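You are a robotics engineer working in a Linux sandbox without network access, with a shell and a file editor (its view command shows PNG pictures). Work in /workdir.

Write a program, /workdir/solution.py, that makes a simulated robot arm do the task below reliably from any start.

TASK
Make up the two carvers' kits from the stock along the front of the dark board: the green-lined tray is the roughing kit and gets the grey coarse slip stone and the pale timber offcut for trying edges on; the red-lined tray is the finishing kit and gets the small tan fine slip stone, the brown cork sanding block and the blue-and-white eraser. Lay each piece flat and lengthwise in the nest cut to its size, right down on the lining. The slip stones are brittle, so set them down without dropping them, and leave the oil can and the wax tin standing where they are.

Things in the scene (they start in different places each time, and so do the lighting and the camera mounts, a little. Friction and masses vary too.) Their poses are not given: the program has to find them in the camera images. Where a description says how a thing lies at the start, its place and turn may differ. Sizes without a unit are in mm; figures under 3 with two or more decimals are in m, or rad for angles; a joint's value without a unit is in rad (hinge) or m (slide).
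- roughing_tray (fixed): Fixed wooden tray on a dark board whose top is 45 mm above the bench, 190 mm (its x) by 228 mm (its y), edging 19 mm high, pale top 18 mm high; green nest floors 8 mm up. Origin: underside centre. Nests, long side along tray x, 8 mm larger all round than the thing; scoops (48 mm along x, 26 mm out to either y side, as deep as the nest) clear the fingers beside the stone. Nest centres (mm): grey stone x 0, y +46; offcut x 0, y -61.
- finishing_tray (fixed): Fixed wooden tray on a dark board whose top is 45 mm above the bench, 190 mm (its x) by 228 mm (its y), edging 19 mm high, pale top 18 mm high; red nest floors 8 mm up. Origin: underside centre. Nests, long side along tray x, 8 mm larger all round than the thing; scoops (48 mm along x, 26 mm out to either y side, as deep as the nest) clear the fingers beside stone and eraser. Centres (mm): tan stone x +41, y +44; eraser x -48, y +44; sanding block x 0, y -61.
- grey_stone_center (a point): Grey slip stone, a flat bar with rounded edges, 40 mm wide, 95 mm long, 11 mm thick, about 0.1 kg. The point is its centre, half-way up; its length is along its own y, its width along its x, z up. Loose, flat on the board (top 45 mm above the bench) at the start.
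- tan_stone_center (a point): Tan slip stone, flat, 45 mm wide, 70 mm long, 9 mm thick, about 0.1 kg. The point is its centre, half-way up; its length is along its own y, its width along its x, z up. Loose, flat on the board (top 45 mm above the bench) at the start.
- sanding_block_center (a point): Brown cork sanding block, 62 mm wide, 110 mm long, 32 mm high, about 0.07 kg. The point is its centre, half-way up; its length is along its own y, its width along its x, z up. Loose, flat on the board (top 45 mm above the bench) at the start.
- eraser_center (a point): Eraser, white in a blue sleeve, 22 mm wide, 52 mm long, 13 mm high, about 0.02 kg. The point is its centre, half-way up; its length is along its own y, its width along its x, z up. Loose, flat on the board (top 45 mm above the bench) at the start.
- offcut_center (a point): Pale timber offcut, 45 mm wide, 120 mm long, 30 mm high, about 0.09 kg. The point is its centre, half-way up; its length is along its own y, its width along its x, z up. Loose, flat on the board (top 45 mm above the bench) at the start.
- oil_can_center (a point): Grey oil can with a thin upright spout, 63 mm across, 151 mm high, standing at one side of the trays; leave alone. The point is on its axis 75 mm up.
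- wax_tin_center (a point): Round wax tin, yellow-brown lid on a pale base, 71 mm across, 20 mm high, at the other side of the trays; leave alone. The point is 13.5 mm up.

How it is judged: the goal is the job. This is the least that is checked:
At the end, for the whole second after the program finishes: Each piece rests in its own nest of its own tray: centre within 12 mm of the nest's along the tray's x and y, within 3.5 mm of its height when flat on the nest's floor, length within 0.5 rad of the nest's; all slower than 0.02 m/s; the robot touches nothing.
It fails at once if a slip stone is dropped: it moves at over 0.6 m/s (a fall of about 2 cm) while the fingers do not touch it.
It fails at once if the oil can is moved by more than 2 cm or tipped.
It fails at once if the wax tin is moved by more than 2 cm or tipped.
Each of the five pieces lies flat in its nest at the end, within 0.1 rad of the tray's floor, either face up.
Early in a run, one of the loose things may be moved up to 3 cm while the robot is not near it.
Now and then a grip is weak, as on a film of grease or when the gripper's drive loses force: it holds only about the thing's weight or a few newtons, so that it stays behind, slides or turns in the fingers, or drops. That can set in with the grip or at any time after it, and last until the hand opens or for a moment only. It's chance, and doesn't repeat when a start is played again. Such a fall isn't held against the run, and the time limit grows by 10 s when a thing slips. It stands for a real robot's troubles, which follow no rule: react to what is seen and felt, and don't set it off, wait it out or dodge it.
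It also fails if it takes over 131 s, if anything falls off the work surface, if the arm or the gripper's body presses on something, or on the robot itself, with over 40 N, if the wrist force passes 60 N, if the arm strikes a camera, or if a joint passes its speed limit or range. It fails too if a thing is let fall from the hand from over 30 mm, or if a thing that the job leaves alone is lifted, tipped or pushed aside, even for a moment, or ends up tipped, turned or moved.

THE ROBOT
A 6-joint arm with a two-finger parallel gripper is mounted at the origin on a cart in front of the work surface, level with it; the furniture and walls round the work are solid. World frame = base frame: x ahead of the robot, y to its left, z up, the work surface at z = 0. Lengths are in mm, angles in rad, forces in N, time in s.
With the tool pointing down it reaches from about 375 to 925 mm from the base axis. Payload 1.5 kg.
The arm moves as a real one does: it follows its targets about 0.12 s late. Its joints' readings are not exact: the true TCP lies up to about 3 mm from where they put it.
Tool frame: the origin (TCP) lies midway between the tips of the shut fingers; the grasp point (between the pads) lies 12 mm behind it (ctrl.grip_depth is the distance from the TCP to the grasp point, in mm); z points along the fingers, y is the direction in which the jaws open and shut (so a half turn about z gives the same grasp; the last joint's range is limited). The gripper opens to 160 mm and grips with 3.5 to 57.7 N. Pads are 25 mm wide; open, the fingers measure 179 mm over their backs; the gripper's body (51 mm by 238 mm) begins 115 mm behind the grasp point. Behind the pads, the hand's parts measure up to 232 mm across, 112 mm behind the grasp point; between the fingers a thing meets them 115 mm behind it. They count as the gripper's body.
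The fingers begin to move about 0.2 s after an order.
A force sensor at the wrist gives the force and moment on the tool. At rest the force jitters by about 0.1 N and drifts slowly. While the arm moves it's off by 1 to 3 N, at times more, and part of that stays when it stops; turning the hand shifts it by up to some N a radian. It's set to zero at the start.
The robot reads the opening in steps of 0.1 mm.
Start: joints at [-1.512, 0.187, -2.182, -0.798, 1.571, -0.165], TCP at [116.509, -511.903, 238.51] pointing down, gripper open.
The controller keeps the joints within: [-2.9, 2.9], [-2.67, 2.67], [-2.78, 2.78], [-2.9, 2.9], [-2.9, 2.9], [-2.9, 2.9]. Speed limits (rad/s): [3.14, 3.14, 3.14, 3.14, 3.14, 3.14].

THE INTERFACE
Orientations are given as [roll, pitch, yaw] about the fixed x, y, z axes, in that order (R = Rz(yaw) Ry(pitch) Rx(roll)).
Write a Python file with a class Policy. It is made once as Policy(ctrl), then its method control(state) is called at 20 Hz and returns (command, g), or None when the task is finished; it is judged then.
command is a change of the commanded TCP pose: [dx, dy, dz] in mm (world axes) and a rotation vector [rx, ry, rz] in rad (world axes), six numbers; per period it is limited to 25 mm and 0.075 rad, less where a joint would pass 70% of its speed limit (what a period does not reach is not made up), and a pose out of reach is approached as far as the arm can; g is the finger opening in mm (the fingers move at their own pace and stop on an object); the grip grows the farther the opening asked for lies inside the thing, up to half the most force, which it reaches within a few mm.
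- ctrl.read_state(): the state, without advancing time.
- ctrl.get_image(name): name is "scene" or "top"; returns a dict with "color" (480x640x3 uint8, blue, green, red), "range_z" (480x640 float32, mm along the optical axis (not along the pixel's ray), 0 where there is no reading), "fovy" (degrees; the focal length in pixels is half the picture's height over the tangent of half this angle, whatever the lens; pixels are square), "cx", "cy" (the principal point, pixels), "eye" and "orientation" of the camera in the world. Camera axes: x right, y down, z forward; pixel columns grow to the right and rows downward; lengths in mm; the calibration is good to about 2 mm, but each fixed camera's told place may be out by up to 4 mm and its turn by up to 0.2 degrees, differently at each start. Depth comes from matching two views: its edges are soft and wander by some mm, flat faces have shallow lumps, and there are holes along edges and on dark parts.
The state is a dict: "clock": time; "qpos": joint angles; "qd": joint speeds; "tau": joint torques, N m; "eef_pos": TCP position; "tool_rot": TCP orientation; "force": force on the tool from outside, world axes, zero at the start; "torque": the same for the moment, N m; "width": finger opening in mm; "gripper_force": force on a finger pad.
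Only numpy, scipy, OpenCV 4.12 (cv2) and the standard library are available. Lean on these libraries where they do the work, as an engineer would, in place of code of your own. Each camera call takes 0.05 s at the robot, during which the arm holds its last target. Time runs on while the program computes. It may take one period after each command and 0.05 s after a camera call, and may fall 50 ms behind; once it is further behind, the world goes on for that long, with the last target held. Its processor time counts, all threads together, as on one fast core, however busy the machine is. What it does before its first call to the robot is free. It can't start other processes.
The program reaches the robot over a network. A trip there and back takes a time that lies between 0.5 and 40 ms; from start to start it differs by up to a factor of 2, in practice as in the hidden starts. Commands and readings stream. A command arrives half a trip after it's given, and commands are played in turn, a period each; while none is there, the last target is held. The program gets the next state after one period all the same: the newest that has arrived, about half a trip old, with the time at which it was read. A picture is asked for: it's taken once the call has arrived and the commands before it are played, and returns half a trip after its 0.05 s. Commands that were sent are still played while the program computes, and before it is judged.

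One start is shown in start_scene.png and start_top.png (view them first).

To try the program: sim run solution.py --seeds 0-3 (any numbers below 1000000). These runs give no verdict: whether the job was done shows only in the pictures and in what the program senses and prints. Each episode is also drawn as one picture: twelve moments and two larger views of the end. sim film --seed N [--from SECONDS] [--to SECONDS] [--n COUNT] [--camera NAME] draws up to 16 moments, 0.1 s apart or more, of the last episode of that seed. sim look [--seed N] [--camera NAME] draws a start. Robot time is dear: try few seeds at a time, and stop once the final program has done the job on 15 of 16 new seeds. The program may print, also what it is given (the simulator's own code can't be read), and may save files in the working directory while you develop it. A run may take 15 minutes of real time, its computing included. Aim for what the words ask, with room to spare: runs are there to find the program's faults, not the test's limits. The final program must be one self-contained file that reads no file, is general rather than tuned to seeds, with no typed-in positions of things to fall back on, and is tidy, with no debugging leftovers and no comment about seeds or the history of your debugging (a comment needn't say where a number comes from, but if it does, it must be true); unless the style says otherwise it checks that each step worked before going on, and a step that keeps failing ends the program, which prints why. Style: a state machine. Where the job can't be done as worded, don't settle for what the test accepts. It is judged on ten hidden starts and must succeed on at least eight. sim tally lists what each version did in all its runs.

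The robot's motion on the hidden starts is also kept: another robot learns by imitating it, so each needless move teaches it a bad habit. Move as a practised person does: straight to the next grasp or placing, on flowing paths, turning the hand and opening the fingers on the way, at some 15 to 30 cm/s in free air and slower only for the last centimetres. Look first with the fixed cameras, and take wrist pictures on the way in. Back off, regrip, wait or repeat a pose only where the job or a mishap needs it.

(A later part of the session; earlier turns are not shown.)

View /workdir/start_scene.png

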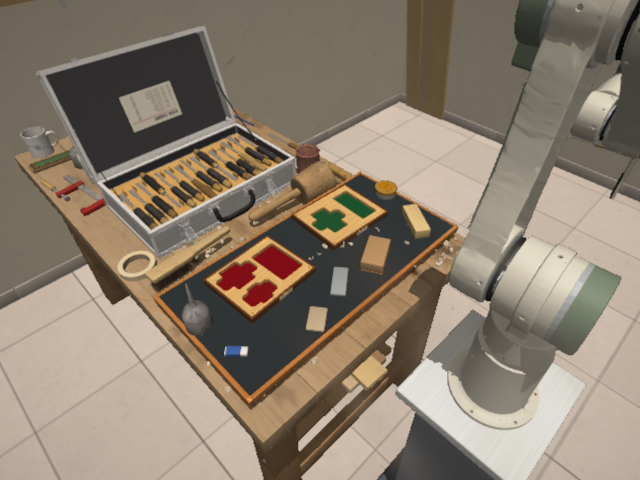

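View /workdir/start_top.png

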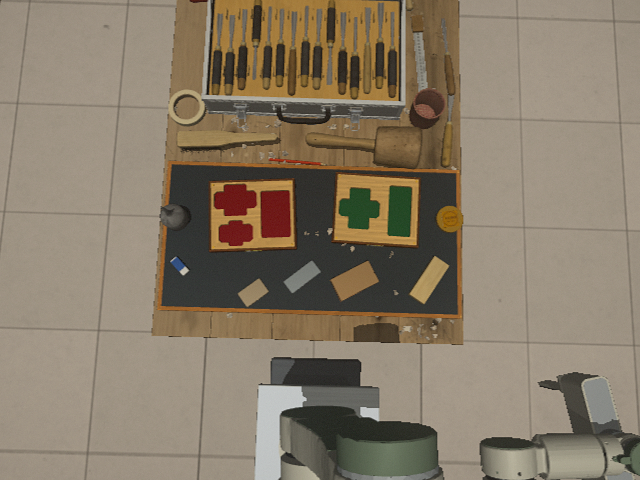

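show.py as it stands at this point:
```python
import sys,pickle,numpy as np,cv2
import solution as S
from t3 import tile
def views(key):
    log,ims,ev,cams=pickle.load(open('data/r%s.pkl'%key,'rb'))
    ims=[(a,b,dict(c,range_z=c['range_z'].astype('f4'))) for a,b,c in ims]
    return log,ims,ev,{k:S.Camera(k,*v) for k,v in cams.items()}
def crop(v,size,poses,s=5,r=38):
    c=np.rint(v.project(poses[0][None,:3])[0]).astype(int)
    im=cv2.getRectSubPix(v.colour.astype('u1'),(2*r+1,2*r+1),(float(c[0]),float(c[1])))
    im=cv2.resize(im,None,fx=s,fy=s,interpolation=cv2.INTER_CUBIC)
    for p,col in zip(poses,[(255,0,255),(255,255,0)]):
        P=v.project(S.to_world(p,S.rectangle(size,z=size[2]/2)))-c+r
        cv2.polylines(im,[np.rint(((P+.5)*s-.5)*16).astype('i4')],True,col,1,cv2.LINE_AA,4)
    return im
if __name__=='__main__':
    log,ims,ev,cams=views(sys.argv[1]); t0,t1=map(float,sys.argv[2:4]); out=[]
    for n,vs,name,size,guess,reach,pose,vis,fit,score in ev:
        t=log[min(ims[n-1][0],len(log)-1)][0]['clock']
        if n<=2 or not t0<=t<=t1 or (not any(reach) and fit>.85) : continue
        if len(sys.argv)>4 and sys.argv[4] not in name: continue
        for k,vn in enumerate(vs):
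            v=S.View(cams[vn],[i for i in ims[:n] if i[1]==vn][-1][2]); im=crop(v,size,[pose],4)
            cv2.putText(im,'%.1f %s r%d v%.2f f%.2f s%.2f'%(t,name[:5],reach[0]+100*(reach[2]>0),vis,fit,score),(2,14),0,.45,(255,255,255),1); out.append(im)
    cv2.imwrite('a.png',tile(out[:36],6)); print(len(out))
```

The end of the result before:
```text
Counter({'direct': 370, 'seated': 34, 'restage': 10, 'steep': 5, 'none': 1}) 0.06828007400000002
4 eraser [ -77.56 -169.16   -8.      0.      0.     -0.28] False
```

```bash
cd /workdir; cat dev.py > dev4.py; cat >> dev4.py <<'E'
_p=S.plan_grasp; done=set()
def plan(scene,piece):
    if piece.name in('eraser','offcut') and piece.tries==0:
        T=scene.terrain_round(piece); en=S.half_turn_near(piece.pose[5]+np.pi/2,piece.nest[5])-piece.pose[5]
        for tilt in(np.pi/4,-np.pi/4):
            tg=S.flat_pose(piece.pose,45+piece.size[1]/2,piece.pose[5])+[0,0,0,2*tilt*np.sign(en),0,0]
            g=S.try_grasp(T,piece,0,tg,en,tilt,0,9)
            if g: return g
    return _p(scene,piece)
S.plan_grasp=plan
E
sim run dev4.py --seeds 6; sim run dev3.py --seeds 7-9
```

```text
seed 6: ran (52.27 s, 0.56 s of it while the program computed)
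  peaks (forces smoothed over 0.04 s; joint_speed as a share of its limit): {'wrist_N': 16.28, 'joint_speed': 0.7}
  printed:
    0.0 reach grey stone [ 480.49 -301.99   46.5     0.      0.     -0.13] cost 0 open 66 
          held 39.8 F 28.8 inhand [ 0.  -0.   4.4] offz 0.6
          7.1 early -0.2 F 28.8
    7.4 reach tan stone [422.13 178.05  46.5    0.     0.     1.16] cost 0 open 71 
          seen grey stone err [-0.6 -1.1] off [-0.  -0.9  0.6] vis 1.00 fit 1.00
          held 44.6 F 28.8 inhand [0.7 0.  2.8] offz 0.6
          12.6 early -1.9 F 20.4
    12.8 reach sanding block [ 413.13 -117.01   63.      0.      0.     -1.35] cost 0 open 88 
          seen tan stone err [ 2.6 -1.1] off [ 1.8 -1.8  0.6] vis 1.00 fit 1.00
          held 62.4 F 28.8 inhand [-1.4 -0.  -2.3] offz 0.6
          18.0 early -0.5 F 28.8
    18.2 reach eraser [437.87  33.08  58.52  -0.     0.79   0.8 ] cost 18 open 70 RESTAGE
          seen sanding block err [-0.9 -0.3] off [ 1.2 -2.1  0.6] vis 1.00 fit 1.00
    20.9 s: the fingers closed to 46.1 mm on the eraser
    21.1 search
    23.0 reach eraser [429.36  32.79  46.5    0.     0.    -0.73] cost 0 open 48 
          held 21.2 F 28.8 inhand [-0.2 -0.   4.8] offz 0.6
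          27.5 early -0.4 F 28.9
    27.8 reach offcut [412.71 335.63  69.84  -0.     0.79  -0.04] cost 0 open 138 RESTAGE
          seen eraser err [ 5.3 -0.2] off [ 2.3 -1.3  0.6] vis 1.00 fit 0.99
          held 119.4 F 28.9 inhand [ -0.7  -0.  -14.9] offz 0.6
          33.4 early 2.1 F 28.9
    33.6 search
    36.9 reach offcut [402.68 337.08  64.96   0.     0.79  -0.04] cost 154 open 146 RESTAGE
          held 119.9 F 28.8 inhand [-1.7 -0.   3.3] offz 0.6
          42.1 early 1.9 F 28.8
    42.3 search
    44.2 reach offcut [427.37 322.14  61.     0.     0.     1.53] cost 0 open 71 
          held 44.9 F 28.8 inhand [-1.5  0.   0.9] offz 0.6
          49.1 early -0.3 F 28.9
          seen offcut err [ 2.8 -0.6] off [ 3.6 -1.9  0.6] vis 1.00 fit 0.92
    50.8 s: both kits are made up
    KEY 30762 [('grey', [-0.23, -1.09, -0.0]), ('offc', [4.01, 1.16, 0.01]), ('tan ', [3.34, -1.03, -0.02]), ('eras', [5.39, -0.2, 0.03]), ('sand', [-0.63, -0.28, -0.0])]
seed 6 drawn, picture: /workdir/pics/film_15_6.png
1 run
seed 7: ran (49.87 s, 2.99 s of it while the program computed)
  peaks (forces smoothed over 0.04 s; joint_speed as a share of its limit): {'wrist_N': 18.98, 'joint_speed': 0.52}
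  printed:
    0.0 reach eraser [ 422.97 -268.78   46.5     0.      0.      1.27] cost 0 open 48 
          held 21.2 F 28.8 inhand [0.  0.  5.2] offz 0.4
      INJECT drop eraser 0.58 t 5.3
    5.8 s: the eraser slipped from the fingers
    6.1 search
    7.7 reach eraser [ 495.15 -147.47   60.49   -0.38   -0.21    0.92] cost 27 open 29 
          held 20.8 F 23.7 inhand [0.9 0.  2.2] offz 0.4
    11.3 s: the eraser slipped from the fingers
    11.5 search
    16.2 reach grey stone [450.12 341.45  46.5    0.     0.     0.18] cost 0 open 66 
          held 39.8 F 28.8 inhand [-0.1 -0.   3.8] offz 0.4
      INJECT drop grey stone 0.80 t 19.4
    19.9 s: the grey stone slipped from the fingers
    20.1 search
    21.7 reach grey stone [597.93 214.58  62.79   0.12   0.14   0.09] cost 8 open 58 
    23.0 s: the eraser has moved
          held 39.8 F 28.8 inhand [-0.1  0.   3.8] offz 0.4
          25.7 early 0.0 F 28.8
    25.9 search
    28.1 reach tan stone [440.6   82.59  46.5    0.     0.     1.5 ] cost 0 open 71 
          held 44.6 F 28.8 inhand [0.1 0.  2.7] offz 0.4
      INJECT drop tan stone 0.22 t 31.9
    32.5 s: the tan stone slipped from the fingers
    32.7 search
    33.1 reach tan stone [479.29  41.55  46.5    0.     0.     1.06] cost 4 open 71 
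          held 44.7 F 28.7 inhand [6.  0.  2.7] offz 0.4
          37.3 early -0.5 F 28.7
    37.5 reach sanding block [ 428.38 -127.85   63.      0.      0.      0.96] cost 0 open 88 
          seen tan stone err [-0.  -0.5] off [-0.3 -0.3  0.4] vis 1.00 fit 1.00
          held 62.4 F 28.8 inhand [ 0.6  0.  -2.3] offz 0.4
          42.2 early -0.5 F 28.8
    42.5 reach offcut [387.52 226.97  61.     0.     0.     1.42] cost 0 open 71 
          seen sanding block err [-1.5  0.9] off [-0.7  0.3  0.4] vis 1.00 fit 1.00
          held 44.9 F 28.9 inhand [-0.7 -0.  -1.3] offz 0.4
          48.3 early -0.5 F 28.9
    48.6 s: giving up there is no room for the fingers at the eraser
    KEY 32521 [('grey', [1.96, 0.11, -0.01]), ('offc', [0.0, 0.0, 0.0]), ('tan ', [0.63, -0.7, 0.01]), ('eras', [-72.41, -55.0, 0.8]), ('sand', [-0.77, 0.59, -0.02])]
seed 8: ran (39.43 s, 0.61 s of it while the program computed)
  peaks (forces smoothed over 0.04 s; joint_speed as a share of its limit): {'wrist_N': 16.98, 'joint_speed': 0.49}
  printed:
    0.0 reach grey stone [ 456.34 -288.93   46.5     0.      0.      0.82] cost 0 open 66 
    2.4 s: the grey stone has moved
    2.4 reach grey stone [ 468.67 -287.91   46.5     0.      0.      0.81] cost 4 open 66 
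          held 39.8 F 28.8 inhand [6.1 0.  4.4] offz 0.6
      INJECT drop grey stone 0.68 t 5.3
    5.8 s: the grey stone slipped from the fingers
    6.0 search
    7.5 reach grey stone [ 568.11 -133.89   65.      0.      0.      0.26] cost 0 open 66 
          held 39.8 F 28.9 inhand [-0.2  0.   3.8] offz 0.6
          11.4 early 0.4 F 28.9
    11.6 reach eraser [459.54 -20.95  46.5    0.     0.    -0.76] cost 0 open 48 
      INJECT shift (12, 0)
          held 21.2 F 28.8 inhand [11.7  0.   4.7] offz 0.6
          15.5 early 8.3 F 28.8
    15.5 s: the eraser touched 8 mm early
          15.5 early 7.6 F 28.8
    15.8 reach offcut [451.36 144.86  61.     0.     0.    -1.35] cost 0 open 71 
          held 44.9 F 28.9 inhand [-0.  -0.  -1.2] offz 0.6
      INJECT drop offcut 0.57 t 19.4
    19.9 s: the offcut slipped from the fingers
    20.2 search
    21.5 reach offcut [533.69 -41.34  79.74   0.    -0.01  -0.61] cost 0 open 71 
          held 44.9 F 28.8 inhand [-0.2 -0.  -1.3] offz 0.6
          25.8 early -0.3 F 28.8
    26.0 reach sanding block [ 408.52 -142.18   63.      0.      0.      0.11] cost 0 open 88 
          held 62.4 F 28.8 inhand [-0.3  0.  -2.3] offz 0.6
          30.9 early -0.6 F 28.8
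    31.1 reach tan stone [424.91 366.35  46.5    0.     0.     1.09] cost 0 open 71 
          seen sanding block err [ 0.5 -1.4] off [ 0.  -1.1  0.6] vis 1.00 fit 1.00
          held 44.6 F 28.8 inhand [0.8 0.  2.8] offz 0.6
          36.1 early -0.4 F 28.8
          seen tan stone err [-0.1 -0.7] off [-0.3 -1.4  0.6] vis 1.00 fit 1.00
    38.0 s: both kits are made up
    KEY 29787 [('grey', [1.7, -2.49, -0.0]), ('offc', [-1.82, -1.4, 0.0]), ('tan ', [0.73, -0.33, -0.02]), ('eras', [-6.34, -1.85, -0.04]), ('sand', [1.51, -1.6, 0.0])]
seed 9: ran (43.38 s, 0.57 s of it while the program computed)
  peaks (forces smoothed over 0.04 s; joint_speed as a share of its limit): {'wrist_N': 20.36, 'joint_speed': 0.49}
  printed:
    0.0 reach offcut [ 425.96 -284.56   61.      0.      0.     -0.6 ] cost 0 open 71 
    2.0 s: the offcut has moved
    2.0 reach offcut [ 412.51 -264.19   61.      0.      0.     -0.59] cost 0 open 71 
          held 44.9 F 28.8 inhand [-0.2 -0.  -1.3] offz 0.0
      INJECT drop offcut 0.41 t 3.8
    4.3 s: the offcut slipped from the fingers
    4.6 search
    6.2 reach offcut [ 470.58 -232.41   74.9     0.     -0.25   -0.23] cost 0 open 71 
          held 45.2 F 28.6 inhand [-0.3  0.  -1.2] offz 0.0
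          10.7 early 1.2 F 28.6
    11.0 reach eraser [ 416.93 -107.23   46.5     0.      0.      0.56] cost 0 open 48 
      INJECT shift (-12, 0)
          held 21.2 F 28.6 inhand [-11.8   0.    5.3] offz 0.2
          15.9 early 7.0 F 28.9
    15.9 s: the eraser touched 7 mm early
          15.9 early 7.0 F 28.9
    16.1 reach grey stone [464.98 325.33  46.5    0.     0.     1.68] cost 0 open 66 
    18.8 s: the eraser is not down in its nest
          held 39.8 F 28.8 inhand [-0.1  0.   3.7] offz 0.2
      INJECT drop grey stone 0.17 t 19.6
    20.1 s: the grey stone slipped from the fingers
    20.4 search
    20.8 reach eraser [569.06 229.99  64.41   0.19   0.03  -0.07] cost 11 open 48 
          held 20.2 F 28.6 inhand [ 5.7 -0.   1.6] offz 0.2
          23.9 early 10.4 F 28.7
    23.9 s: the eraser touched 10 mm early
          24.4 early 8.8 F 28.9
    24.7 reach grey stone [482.48 243.34  46.5    0.     0.     1.32] cost 19 open 47 
          held 39.8 F 28.8 inhand [-0.1  0.   3.6] offz 0.2
          29.8 early -0.1 F 28.8
    30.0 reach sanding block [415.51  86.79  63.     0.     0.     1.27] cost 0 open 88 
          seen grey stone err [0.1 0.1] off [0.1 0.  0.2] vis 1.00 fit 1.00
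          held 62.4 F 28.9 inhand [-0.2  0.  -2.3] offz 0.2
          35.1 early 0.2 F 28.8
    35.3 reach tan stone [382.48 203.84  46.5    0.     0.     0.03] cost 0 open 71 
          seen sanding block err [-2.2  0.9] off [-0.4  0.8  0.2] vis 1.00 fit 1.00
          held 44.6 F 28.8 inhand [ 0.3 -0.   2.7] offz 0.2
          40.1 early -0.7 F 28.8
          seen tan stone err [-0.3 -0.1] off [-0.4  0.7  0.2] vis 1.00 fit 1.00
    41.9 s: both kits are made up
    KEY 29529 [('grey', [0.51, 0.09, 0.0]), ('offc', [-0.46, 1.26, 0.0]), ('tan ', [0.34, -0.01, -0.02]), ('eras', [4.72, -0.18, 0.08]), ('sand', [-1.58, 1.18, -0.01])]
seed 7 drawn, picture: /workdir/pics/film_18_7.png
seed 8 drawn, picture: /workdir/pics/film_18_8.png
seed 9 drawn, picture: /workdir/pics/film_18_9.png
3 run
```

```bash
cd /workdir; python3 show.py 32521 5 30 eraser; cp a.png b.png; python3 show.py 29529 15 45 eraser; python3 - <<'E'
from show import *
np.set_printoptions(precision=2,suppress=True,linewidth=200)
for key in('32521','29529'):
  log,ims,ev,cams=views(key)
  for n,vs,name,size,guess,reach,pose,vis,fit,score in ev:
    t=log[min(ims[n-1][0],len(log)-1)][0]['clock']
    if 5<t<31 and name=='eraser': print('%.1f'%t,vs,size,guess,reach[:3],pose,'%.2f %.2f %.2f'%(vis,fit,score))
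E
```

View /workdir/b.png

View /workdir/a.png

```text
159
11
7.7 ['top', 'scene'] [52. 22. 13.] [ 491.48 -150.87   57.29    0.      0.      0.87] (0, 0, 0) [ 491.48 -150.87   57.29    0.      0.      0.87] 1.00 0.89 1.13
7.7 ['top', 'scene'] [52. 22. 13.] [ 491.48 -150.87   57.29    0.      0.      0.87] (12, 12, 9) [ 491.35 -150.38   61.5    -0.26   -0.23    0.91] 1.00 0.96 1.27
7.7 ['top', 'scene'] [52. 22. 13.] [ 491.35 -150.38   62.96   -0.4    -0.35    0.91] (7, 7, 0) [ 494.02 -147.28   62.96   -0.4    -0.35    0.98] 1.00 0.90 1.25
7.7 ['top', 'scene'] [52. 13. 22.] [ 491.48 -150.87   52.79    0.      0.      0.87] (0, 0, 0) [ 491.48 -150.87   52.79    0.      0.      0.87] 1.00 0.85 1.01
7.7 ['top', 'scene'] [52. 13. 22.] [ 491.48 -150.87   52.79    0.      0.      0.87] (12, 12, 9) [ 495.74 -146.64   58.3     0.     -0.47    1.  ] 1.00 0.83 1.17
7.7 ['top', 'scene'] [52. 13. 22.] [ 495.74 -146.64   67.68   -0.49   -0.49    1.  ] (7, 7, 0) [ 494.55 -143.12   67.68   -0.49   -0.49    1.07] 1.00 0.47 1.05
7.7 ['top', 'scene'] [52. 22. 13.] [475.11  26.23  49.5    0.     0.     1.44] (0, 0, 0) [475.11  26.23  49.5    0.     0.     1.44] 0.47 0.07 0.62
7.7 ['top', 'scene'] [52. 13. 22.] [475.11  26.23  45.     0.     0.     1.44] (0, 0, 0) [475.11  26.23  45.     0.     0.     1.44] 0.31 0.07 0.64
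7.7 ['top', 'scene'] [52. 22. 13.] [ 482.14 -166.62   60.71    0.      0.      0.97] (0, 0, 0) [ 482.14 -166.62   60.71    0.      0.      0.97] 1.00 0.54 0.93
7.7 ['top', 'scene'] [52. 22. 13.] [ 482.14 -166.62   60.71    0.      0.      0.97] (12, 12, 9) [ 493.5  -154.63   60.54   -0.55   -0.11    1.03] 1.00 0.91 1.15
7.7 ['top', 'scene'] [52. 22. 13.] [ 493.5  -154.63   63.49   -0.48   -0.36    1.03] (7, 7, 0) [ 494.47 -147.75   63.49   -0.48   -0.36    0.99] 1.00 0.94 1.25
7.7 ['top', 'scene'] [52. 13. 22.] [ 482.14 -166.62   56.21    0.      0.      0.97] (0, 0, 0) [ 482.14 -166.62   56.21    0.      0.      0.97] 1.00 0.54 0.89
7.7 ['top', 'scene'] [52. 13. 22.] [ 482.14 -166.62   56.21    0.      0.      0.97] (12, 12, 9) [ 492.9  -163.58   53.21   -0.55   -0.47    1.08] 1.00 0.71 1.12
7.7 ['top', 'scene'] [52. 13. 22.] [ 492.9  -163.58   68.62   -0.58   -0.36    1.08] (7, 7, 0) [ 485.93 -156.59   68.62   -0.58   -0.36    1.07] 1.00 0.21 0.84
7.7 ['top', 'scene'] [52. 22. 13.] [630.29 341.46  47.46   0.     0.     0.1 ] (0, 0, 0) [630.29 341.46  47.46   0.     0.     0.1 ] 1.00 0.04 0.58
7.7 ['top', 'scene'] [52. 22. 13.] [630.29 341.46  47.46   0.     0.     0.1 ] (12, 12, 9) [636.59 334.77  39.93   0.44   0.05   0.34] 1.00 0.07 0.80
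7.7 ['top', 'scene'] [52. 22. 13.] [636.59 334.77  51.5    0.     0.     0.34] (7, 7, 0) [629.84 341.73  51.5    0.     0.     0.35] 1.00 0.04 0.61
7.7 ['top', 'scene'] [52. 13. 22.] [630.29 341.46  42.96   0.     0.     0.1 ] (0, 0, 0) [630.29 341.46  42.96   0.     0.     0.1 ] 1.00 0.00 0.59
7.7 ['top', 'scene'] [52. 13. 22.] [630.29 341.46  42.96   0.     0.     0.1 ] (12, 12, 9) [638.28 336.25  35.98   0.16  -0.     0.39] 1.00 0.03 0.79
7.7 ['top', 'scene'] [52. 13. 22.] [638.28 336.25  56.     0.     0.     0.39] (7, 7, 0) [636.37 343.15  56.     0.     0.     0.36] 1.00 0.04 0.51
13.3 ['top', 'scene'] [52. 22. 13.] [462.54 227.22  57.63   0.     0.    -1.13] (0, 0, 0) [462.54 227.22  57.63   0.     0.    -1.13] 0.32 0.01 0.56
13.3 ['top', 'scene'] [52. 13. 22.] [462.54 227.22  53.13   0.     0.    -1.13] (0, 0, 0) [462.54 227.22  53.13   0.     0.    -1.13] 0.27 0.01 0.55
13.3 ['top', 'scene'] [52. 22. 13.] [478.65 103.77  50.57   0.     0.     1.49] (0, 0, 0) [478.65 103.77  50.57   0.     0.     1.49] 0.38 0.15 0.58
13.3 ['top', 'scene'] [52. 13. 22.] [478.65 103.77  46.07   0.     0.     1.49] (0, 0, 0) [478.65 103.77  46.07   0.     0.     1.49] 0.16 0.08 0.58
13.3 ['top', 'scene'] [52. 22. 13.] [638.71 370.31  70.44   0.     0.    -0.65] (0, 0, 0) [638.71 370.31  70.44   0.     0.    -0.65] 1.00 0.00 0.46
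13.3 ['top', 'scene'] [52. 22. 13.] [638.71 370.31  70.44   0.     0.    -0.65] (12, 12, 9) [626.72 378.84  61.52  -0.44   0.49  -0.73] 1.00 0.12 0.64
13.3 ['top', 'scene'] [52. 22. 13.] [626.72 378.84 137.01   0.04   0.85  -0.73] (7, 7, 0) [620.72 373.98 137.01   0.04   0.85  -0.85] 0.99 0.01 0.55
13.3 ['top', 'scene'] [52. 13. 22.] [638.71 370.31  65.94   0.     0.    -0.65] (0, 0, 0) [638.71 370.31  65.94   0.     0.    -0.65] 1.00 0.06 0.48
13.3 ['top', 'scene'] [52. 13. 22.] [638.71 370.31  65.94   0.     0.    -0.65] (12, 12, 9) [626.83 372.41  57.19  -0.54   0.54  -0.58] 1.00 0.16 0.66
13.3 ['top', 'scene'] [52. 13. 22.] [626.83 372.41 140.68   0.15   0.84  -0.58] (7, 7, 0) [619.83 375.91 140.68   0.15   0.84  -0.7 ] 1.00 0.01 0.41
13.3 ['top', 'scene'] [52. 22. 13.] [489.42  58.6   85.69   0.     0.    -0.68] (0, 0, 0) [489.42  58.6   85.69   0.     0.    -0.68] 0.75 0.04 0.59
13.3 ['top', 'scene'] [52. 22. 13.] [489.42  58.6   85.69   0.     0.    -0.68] (12, 12, 9) [479.39  65.94  90.    -0.11   0.04  -0.39] 0.63 0.04 0.66
13.3 ['top', 'scene'] [52. 22. 13.] [479.39  65.94  56.98  -0.09   0.2   -0.39] (7, 7, 0) [472.69  64.29  56.98  -0.09   0.2   -0.43] 0.54 0.19 0.72
13.3 ['top', 'scene'] [52. 13. 22.] [489.42  58.6   81.19   0.     0.    -0.68] (0, 0, 0) [489.42  58.6   81.19   0.     0.    -0.68] 0.75 0.02 0.58
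13.3 ['top', 'scene'] [52. 13. 22.] [489.42  58.6   81.19   0.     0.    -0.68] (12, 12, 9) [485.05  53.14  73.61  -0.54  -0.24  -0.37] 0.68 0.03 0.69
13.3 ['top', 'scene'] [52. 13. 22.] [485.05  53.14  57.78  -0.72   0.05  -0.37] (7, 7, 0) [489.62  47.46  57.78  -0.72   0.05  -0.25] 0.71 0.11 0.69
14.9 ['top', 'scene'] [52. 22. 13.] [431.34 347.88  60.98   0.     0.    -1.52] (0, 0, 0) [431.34 347.88  60.98   0.     0.    -1.52] 0.00 0.29 0.71
14.9 ['top', 'scene'] [52. 13. 22.] [431.34 347.88  56.48   0.     0.    -1.52] (0, 0, 0) [431.34 347.88  56.48   0.     0.    -1.52] 0.00 0.33 0.70
14.9 ['top', 'scene'] [52. 22. 13.] [480.05 229.62  55.61   0.     0.     1.53] (0, 0, 0) [480.05 229.62  55.61   0.     0.     1.53] 0.36 0.00 0.58
14.9 ['top', 'scene'] [52. 13. 22.] [480.05 229.62  51.11   0.     0.     1.53] (0, 0, 0) [480.05 229.62  51.11   0.     0.     1.53] 0.30 0.00 0.58
14.9 ['top', 'scene'] [52. 22. 13.] [489.41 142.31  54.52   0.     0.    -0.63] (0, 0, 0) [489.41 142.31  54.52   0.     0.    -0.63] 0.72 0.04 0.63
14.9 ['top', 'scene'] [52. 22. 13.] [489.41 142.31  54.52   0.     0.    -0.63] (12, 12, 9) [477.59 133.52  45.57   0.55   0.55  -0.98] 0.56 0.00 0.86
14.9 ['top', 'scene'] [52. 22. 13.] [477.59 133.52  51.5    0.     0.    -0.98] (7, 7, 0) [470.61 135.82  51.5    0.     0.    -0.86] 0.45 0.08 0.73
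14.9 ['top', 'scene'] [52. 13. 22.] [489.41 142.31  50.02   0.     0.    -0.63] (0, 0, 0) [489.41 142.31  50.02   0.     0.    -0.63] 0.71 0.00 0.63
14.9 ['top', 'scene'] [52. 13. 22.] [489.41 142.31  50.02   0.     0.    -0.63] (12, 12, 9) [481.36 130.48  41.24   0.28  -0.47  -0.51] 0.54 0.23 0.84
14.9 ['top', 'scene'] [52. 13. 22.] [481.36 130.48  56.     0.     0.    -0.51] (7, 7, 0) [488.1  124.46  56.     0.     0.    -0.63] 0.71 0.05 0.69
16.2 ['top', 'scene'] [52. 22. 13.] [474.13 341.96  61.88   0.     0.     1.41] (0, 0, 0) [474.13 341.96  61.88   0.     0.     1.41] 0.45 0.29 0.79
16.2 ['top', 'scene'] [52. 13. 22.] [474.13 341.96  57.38   0.     0.     1.41] (0, 0, 0) [474.13 341.96  57.38   0.     0.     1.41] 0.37 0.26 0.73
16.2 ['top', 'scene'] [52. 22. 13.] [ 476.23 -136.14   50.06    0.      0.      0.76] (0, 0, 0) [ 476.23 -136.14   50.06    0.      0.      0.76] 0.92 0.94 0.97
16.2 ['top', 'scene'] [52. 22. 13.] [ 476.23 -136.14   50.06    0.      0.      0.76] (12, 12, 9) [ 479.   -136.23   51.76   -0.23    0.01    0.78] 1.00 0.92 1.09
16.2 ['top', 'scene'] [52. 22. 13.] [ 479.   -136.23   51.5     0.      0.      0.78] (7, 7, 0) [ 478.59 -135.88   51.5     0.      0.      0.82] 1.00 0.94 1.07
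16.2 ['top', 'scene'] [52. 13. 22.] [ 476.23 -136.14   45.56    0.      0.      0.76] (0, 0, 0) [ 476.23 -136.14   45.56    0.      0.      0.76] 1.00 0.87 0.91
16.2 ['top', 'scene'] [52. 13. 22.] [ 476.23 -136.14   45.56    0.      0.      0.76] (12, 12, 9) [ 479.85 -137.45   45.47    0.23   -0.03    0.81] 1.00 0.99 1.05
16.2 ['top', 'scene'] [52. 13. 22.] [ 479.85 -137.45   56.      0.      0.      0.81] (7, 7, 0) [ 479.7  -137.25   56.      0.      0.      0.83] 1.00 0.44 0.95
16.2 ['top', 'scene'] [52. 22. 13.] [481.26 227.87  58.79   0.     0.    -1.51] (0, 0, 0) [481.26 227.87  58.79   0.     0.    -1.51] 0.77 0.00 0.64
16.2 ['top', 'scene'] [52. 22. 13.] [481.26 227.87  58.79   0.     0.    -1.51] (12, 12, 9) [477.   236.15  49.87   0.36  -0.49  -1.74] 0.56 0.07 0.82
16.2 ['top', 'scene'] [52. 22. 13.] [477.   236.15  51.5    0.     0.    -1.74] (7, 7, 0) [474.32 236.72  51.5    0.     0.    -1.62] 0.58 0.07 0.77
16.2 ['top', 'scene'] [52. 13. 22.] [481.26 227.87  54.29   0.     0.    -1.51] (0, 0, 0) [481.26 227.87  54.29   0.     0.    -1.51] 0.86 0.00 0.60
16.2 ['top', 'scene'] [52. 13. 22.] [481.26 227.87  54.29   0.     0.    -1.51] (12, 12, 9) [469.36 235.65  46.95  -0.5   -0.53  -1.73] 0.48 0.02 0.82
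16.2 ['top', 'scene'] [52. 13. 22.] [469.36 235.65  56.     0.     0.    -1.73] (7, 7, 0) [471.79 237.22  56.     0.     0.    -1.61] 0.55 0.08 0.72
16.2 ['top'] [52. 22. 13.] [ 478.59 -135.88   51.5     0.      0.      0.82] (0, 0, 0) [ 478.59 -135.88   51.5     0.      0.      0.82] 1.00 0.94 1.46
17.1 ['scene'] [52. 22. 13.] [ 478.59 -135.88   51.5     0.      0.      0.82] (0, 0, 0) [ 478.59 -135.88   51.5     0.      0.      0.82] 0.00 0.00 0.68
21.7 ['top'] [52. 22. 13.] [ 478.59 -135.88   51.5     0.      0.      0.82] (0, 0, 0) [ 478.59 -135.88   51.5     0.      0.      0.82] 0.99 0.93 1.46
23.0 ['scene'] [52. 22. 13.] [ 478.59 -135.88   51.5     0.      0.      0.82] (0, 0, 0) [ 478.59 -135.88   51.5     0.      0.      0.82] 1.00 0.28 0.58
23.0 ['scene'] [52. 22. 13.] [ 478.59 -135.88   51.5     0.      0.      0.82] (12, 12, 0) [ 489.18 -142.79   51.5     0.      0.      1.09] 1.00 0.79 1.02
23.0 ['scene'] [52. 22. 13.] [639.47 348.43  51.5    0.     0.    -0.07] (12, 12, 0) [648.51 343.03  51.5    0.     0.    -0.22] 0.34 0.00 0.74
23.0 ['scene'] [52. 22. 13.] [553.74 242.5   51.5    0.     0.     0.24] (12, 12, 0) [557.63 239.57  51.5    0.     0.    -0.06] 1.00 0.01 0.58
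26.6 ['scene'] [52. 22. 13.] [618.62 363.38  51.5    0.     0.    -0.6 ] (12, 12, 0) [622.15 360.93  51.5    0.     0.    -0.9 ] 0.21 0.26 0.69
26.6 ['scene'] [52. 22. 13.] [622.69 227.33  51.5    0.     0.    -0.66] (12, 12, 0) [610.71 216.44  51.5    0.     0.    -0.54] 1.00 0.61 0.81
28.1 ['top', 'scene'] [52. 22. 13.] [ 478.85 -134.9    50.08    0.      0.      0.76] (0, 0, 0) [ 478.85 -134.9    50.08    0.      0.      0.76] 1.00 0.66 0.99
28.1 ['top', 'scene'] [52. 22. 13.] [ 478.85 -134.9    50.08    0.      0.      0.76] (12, 12, 9) [ 477.52 -134.74   55.65    0.37    0.06    0.81] 1.00 0.77 1.16
28.1 ['top', 'scene'] [52. 22. 13.] [ 477.52 -134.74   66.88    0.53    0.45    0.81] (7, 7, 0) [ 476.52 -131.81   66.88    0.53    0.45    0.85] 1.00 0.22 0.97
28.1 ['top', 'scene'] [52. 13. 22.] [ 478.85 -134.9    45.58    0.      0.      0.76] (0, 0, 0) [ 478.85 -134.9    45.58    0.      0.      0.76] 1.00 0.63 0.79
28.1 ['top', 'scene'] [52. 13. 22.] [ 478.85 -134.9    45.58    0.      0.      0.76] (12, 12, 9) [ 479.44 -137.11   48.88    0.25    0.05    0.81] 1.00 0.87 1.19
28.1 ['top', 'scene'] [52. 13. 22.] [ 479.44 -137.11   56.      0.      0.      0.81] (7, 7, 0) [ 474.57 -132.31   56.      0.      0.      0.8 ] 1.00 0.54 0.96
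28.1 ['top', 'scene'] [52. 22. 13.] [451.56 276.59  53.16   0.     0.    -0.41] (0, 0, 0) [451.56 276.59  53.16   0.     0.    -0.41] 0.56 0.03 0.57
28.1 ['top', 'scene'] [52. 13. 22.] [451.56 276.59  48.66   0.     0.    -0.41] (0, 0, 0) [451.56 276.59  48.66   0.     0.    -0.41] 0.53 0.00 0.53
28.1 ['top', 'scene'] [52. 22. 13.] [485.88  27.97  57.12   0.     0.    -0.77] (0, 0, 0) [485.88  27.97  57.12   0.     0.    -0.77] 0.64 0.11 0.64
28.1 ['top', 'scene'] [52. 22. 13.] [485.88  27.97  57.12   0.     0.    -0.77] (12, 12, 9) [481.97  39.51  48.17   0.55   0.4   -0.99] 0.60 0.10 0.83
28.1 ['top', 'scene'] [52. 22. 13.] [481.97  39.51  51.5    0.     0.    -0.99] (7, 7, 0) [476.61  33.07  51.5    0.     0.    -1.1 ] 0.50 0.14 0.77
28.1 ['top', 'scene'] [52. 13. 22.] [485.88  27.97  52.62   0.     0.    -0.77] (0, 0, 0) [485.88  27.97  52.62   0.     0.    -0.77] 0.61 0.12 0.65
28.1 ['top', 'scene'] [52. 13. 22.] [485.88  27.97  52.62   0.     0.    -0.77] (12, 12, 9) [487.75  24.82  43.63  -0.21  -0.44  -0.67] 0.63 0.20 0.85
28.1 ['top', 'scene'] [52. 13. 22.] [487.75  24.82  56.     0.     0.    -0.67] (7, 7, 0) [483.41  24.88  56.     0.     0.    -0.79] 0.59 0.12 0.68
28.1 ['top', 'scene'] [52. 22. 13.] [682.46 345.54  50.9    0.     0.    -0.57] (0, 0, 0) [682.46 345.54  50.9    0.     0.    -0.57] 1.00 0.04 0.46
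28.1 ['top', 'scene'] [52. 22. 13.] [682.46 345.54  50.9    0.     0.    -0.57] (12, 12, 9) [694.45 354.96  41.91  -0.41  -0.02  -0.27] 1.00 0.29 0.83
28.1 ['top', 'scene'] [52. 22. 13.] [694.45 354.96  51.5    0.     0.    -0.27] (7, 7, 0) [693.36 354.89  51.5    0.     0.    -0.16] 1.00 0.30 0.60
28.1 ['top', 'scene'] [52. 13. 22.] [682.46 345.54  46.4    0.     0.    -0.57] (0, 0, 0) [682.46 345.54  46.4    0.     0.    -0.57] 1.00 0.03 0.45
28.1 ['top', 'scene'] [52. 13. 22.] [682.46 345.54  46.4    0.     0.    -0.57] (12, 12, 9) [694.44 345.27  37.93  -0.54   0.06  -0.22] 1.00 0.30 0.86
28.1 ['top', 'scene'] [52. 13. 22.] [694.44 345.27  56.     0.     0.    -0.22] (7, 7, 0) [690.29 350.71  56.     0.     0.    -0.2 ] 1.00 0.17 0.53
6.2 ['top'] [52. 22. 13.] [ 416.93 -107.23   51.5     0.      0.      0.56] (0, 0, 0) [ 416.93 -107.23   51.5     0.      0.      0.56] 0.57 1.00 1.20
7.6 ['scene'] [52. 22. 13.] [ 416.93 -107.23   51.5     0.      0.      0.56] (0, 0, 0) [ 416.93 -107.23   51.5     0.      0.      0.56] 1.00 0.99 1.32
12.0 ['scene'] [52. 22. 13.] [ 416.93 -107.23   51.5     0.      0.      0.56] (0, 0, 0) [ 416.93 -107.23   51.5     0.      0.      0.56] 1.00 0.97 1.21
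18.8 ['top'] [52. 22. 13.] [567.81 229.21  59.5    0.     0.    -0.12] (9, 9, 0) [576.78 229.13  59.5    0.     0.    -0.06] 1.00 0.80 1.44
18.8 ['top'] [52. 22. 13.] [388.06 150.45  48.24   0.     0.     0.31] (0, 0, 0) [388.06 150.45  48.24   0.     0.     0.31] 0.42 0.26 0.65
18.8 ['top'] [52. 13. 22.] [388.06 150.45  43.74   0.     0.     0.31] (0, 0, 0) [388.06 150.45  43.74   0.     0.     0.31] 0.34 0.35 0.64
18.8 ['top'] [52. 22. 13.] [576.58 227.1   63.17   0.     0.    -0.07] (0, 0, 0) [576.58 227.1   63.17   0.     0.    -0.07] 1.00 1.00 1.44
18.8 ['top'] [52. 22. 13.] [576.58 227.1   63.17   0.     0.    -0.07] (12, 12, 9) [575.   229.23  66.04   0.19   0.17  -0.04] 1.00 1.00 1.57
18.8 ['top'] [52. 22. 13.] [575.   229.23  59.5    0.     0.    -0.04] (7, 7, 0) [577.37 229.2   59.5    0.     0.    -0.06] 1.00 0.79 1.44
18.8 ['top'] [52. 13. 22.] [576.58 227.1   58.67   0.     0.    -0.07] (0, 0, 0) [576.58 227.1   58.67   0.     0.    -0.07] 1.00 0.79 1.27
18.8 ['top'] [52. 13. 22.] [576.58 227.1   58.67   0.     0.    -0.07] (12, 12, 9) [576.96 230.1   59.23  -0.23   0.04  -0.04] 1.00 1.00 1.43
18.8 ['top'] [52. 13. 22.] [576.96 230.1   64.     0.     0.    -0.04] (7, 7, 0) [576.24 230.17  64.     0.     0.     0.05] 1.00 0.90 1.33
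27.1 ['top'] [52. 22. 13.] [567.81 229.21  59.5    0.     0.    -0.12] (9, 9, 0) [559.17 226.84  59.5    0.     0.     0.02] 0.20 0.01 0.73
```

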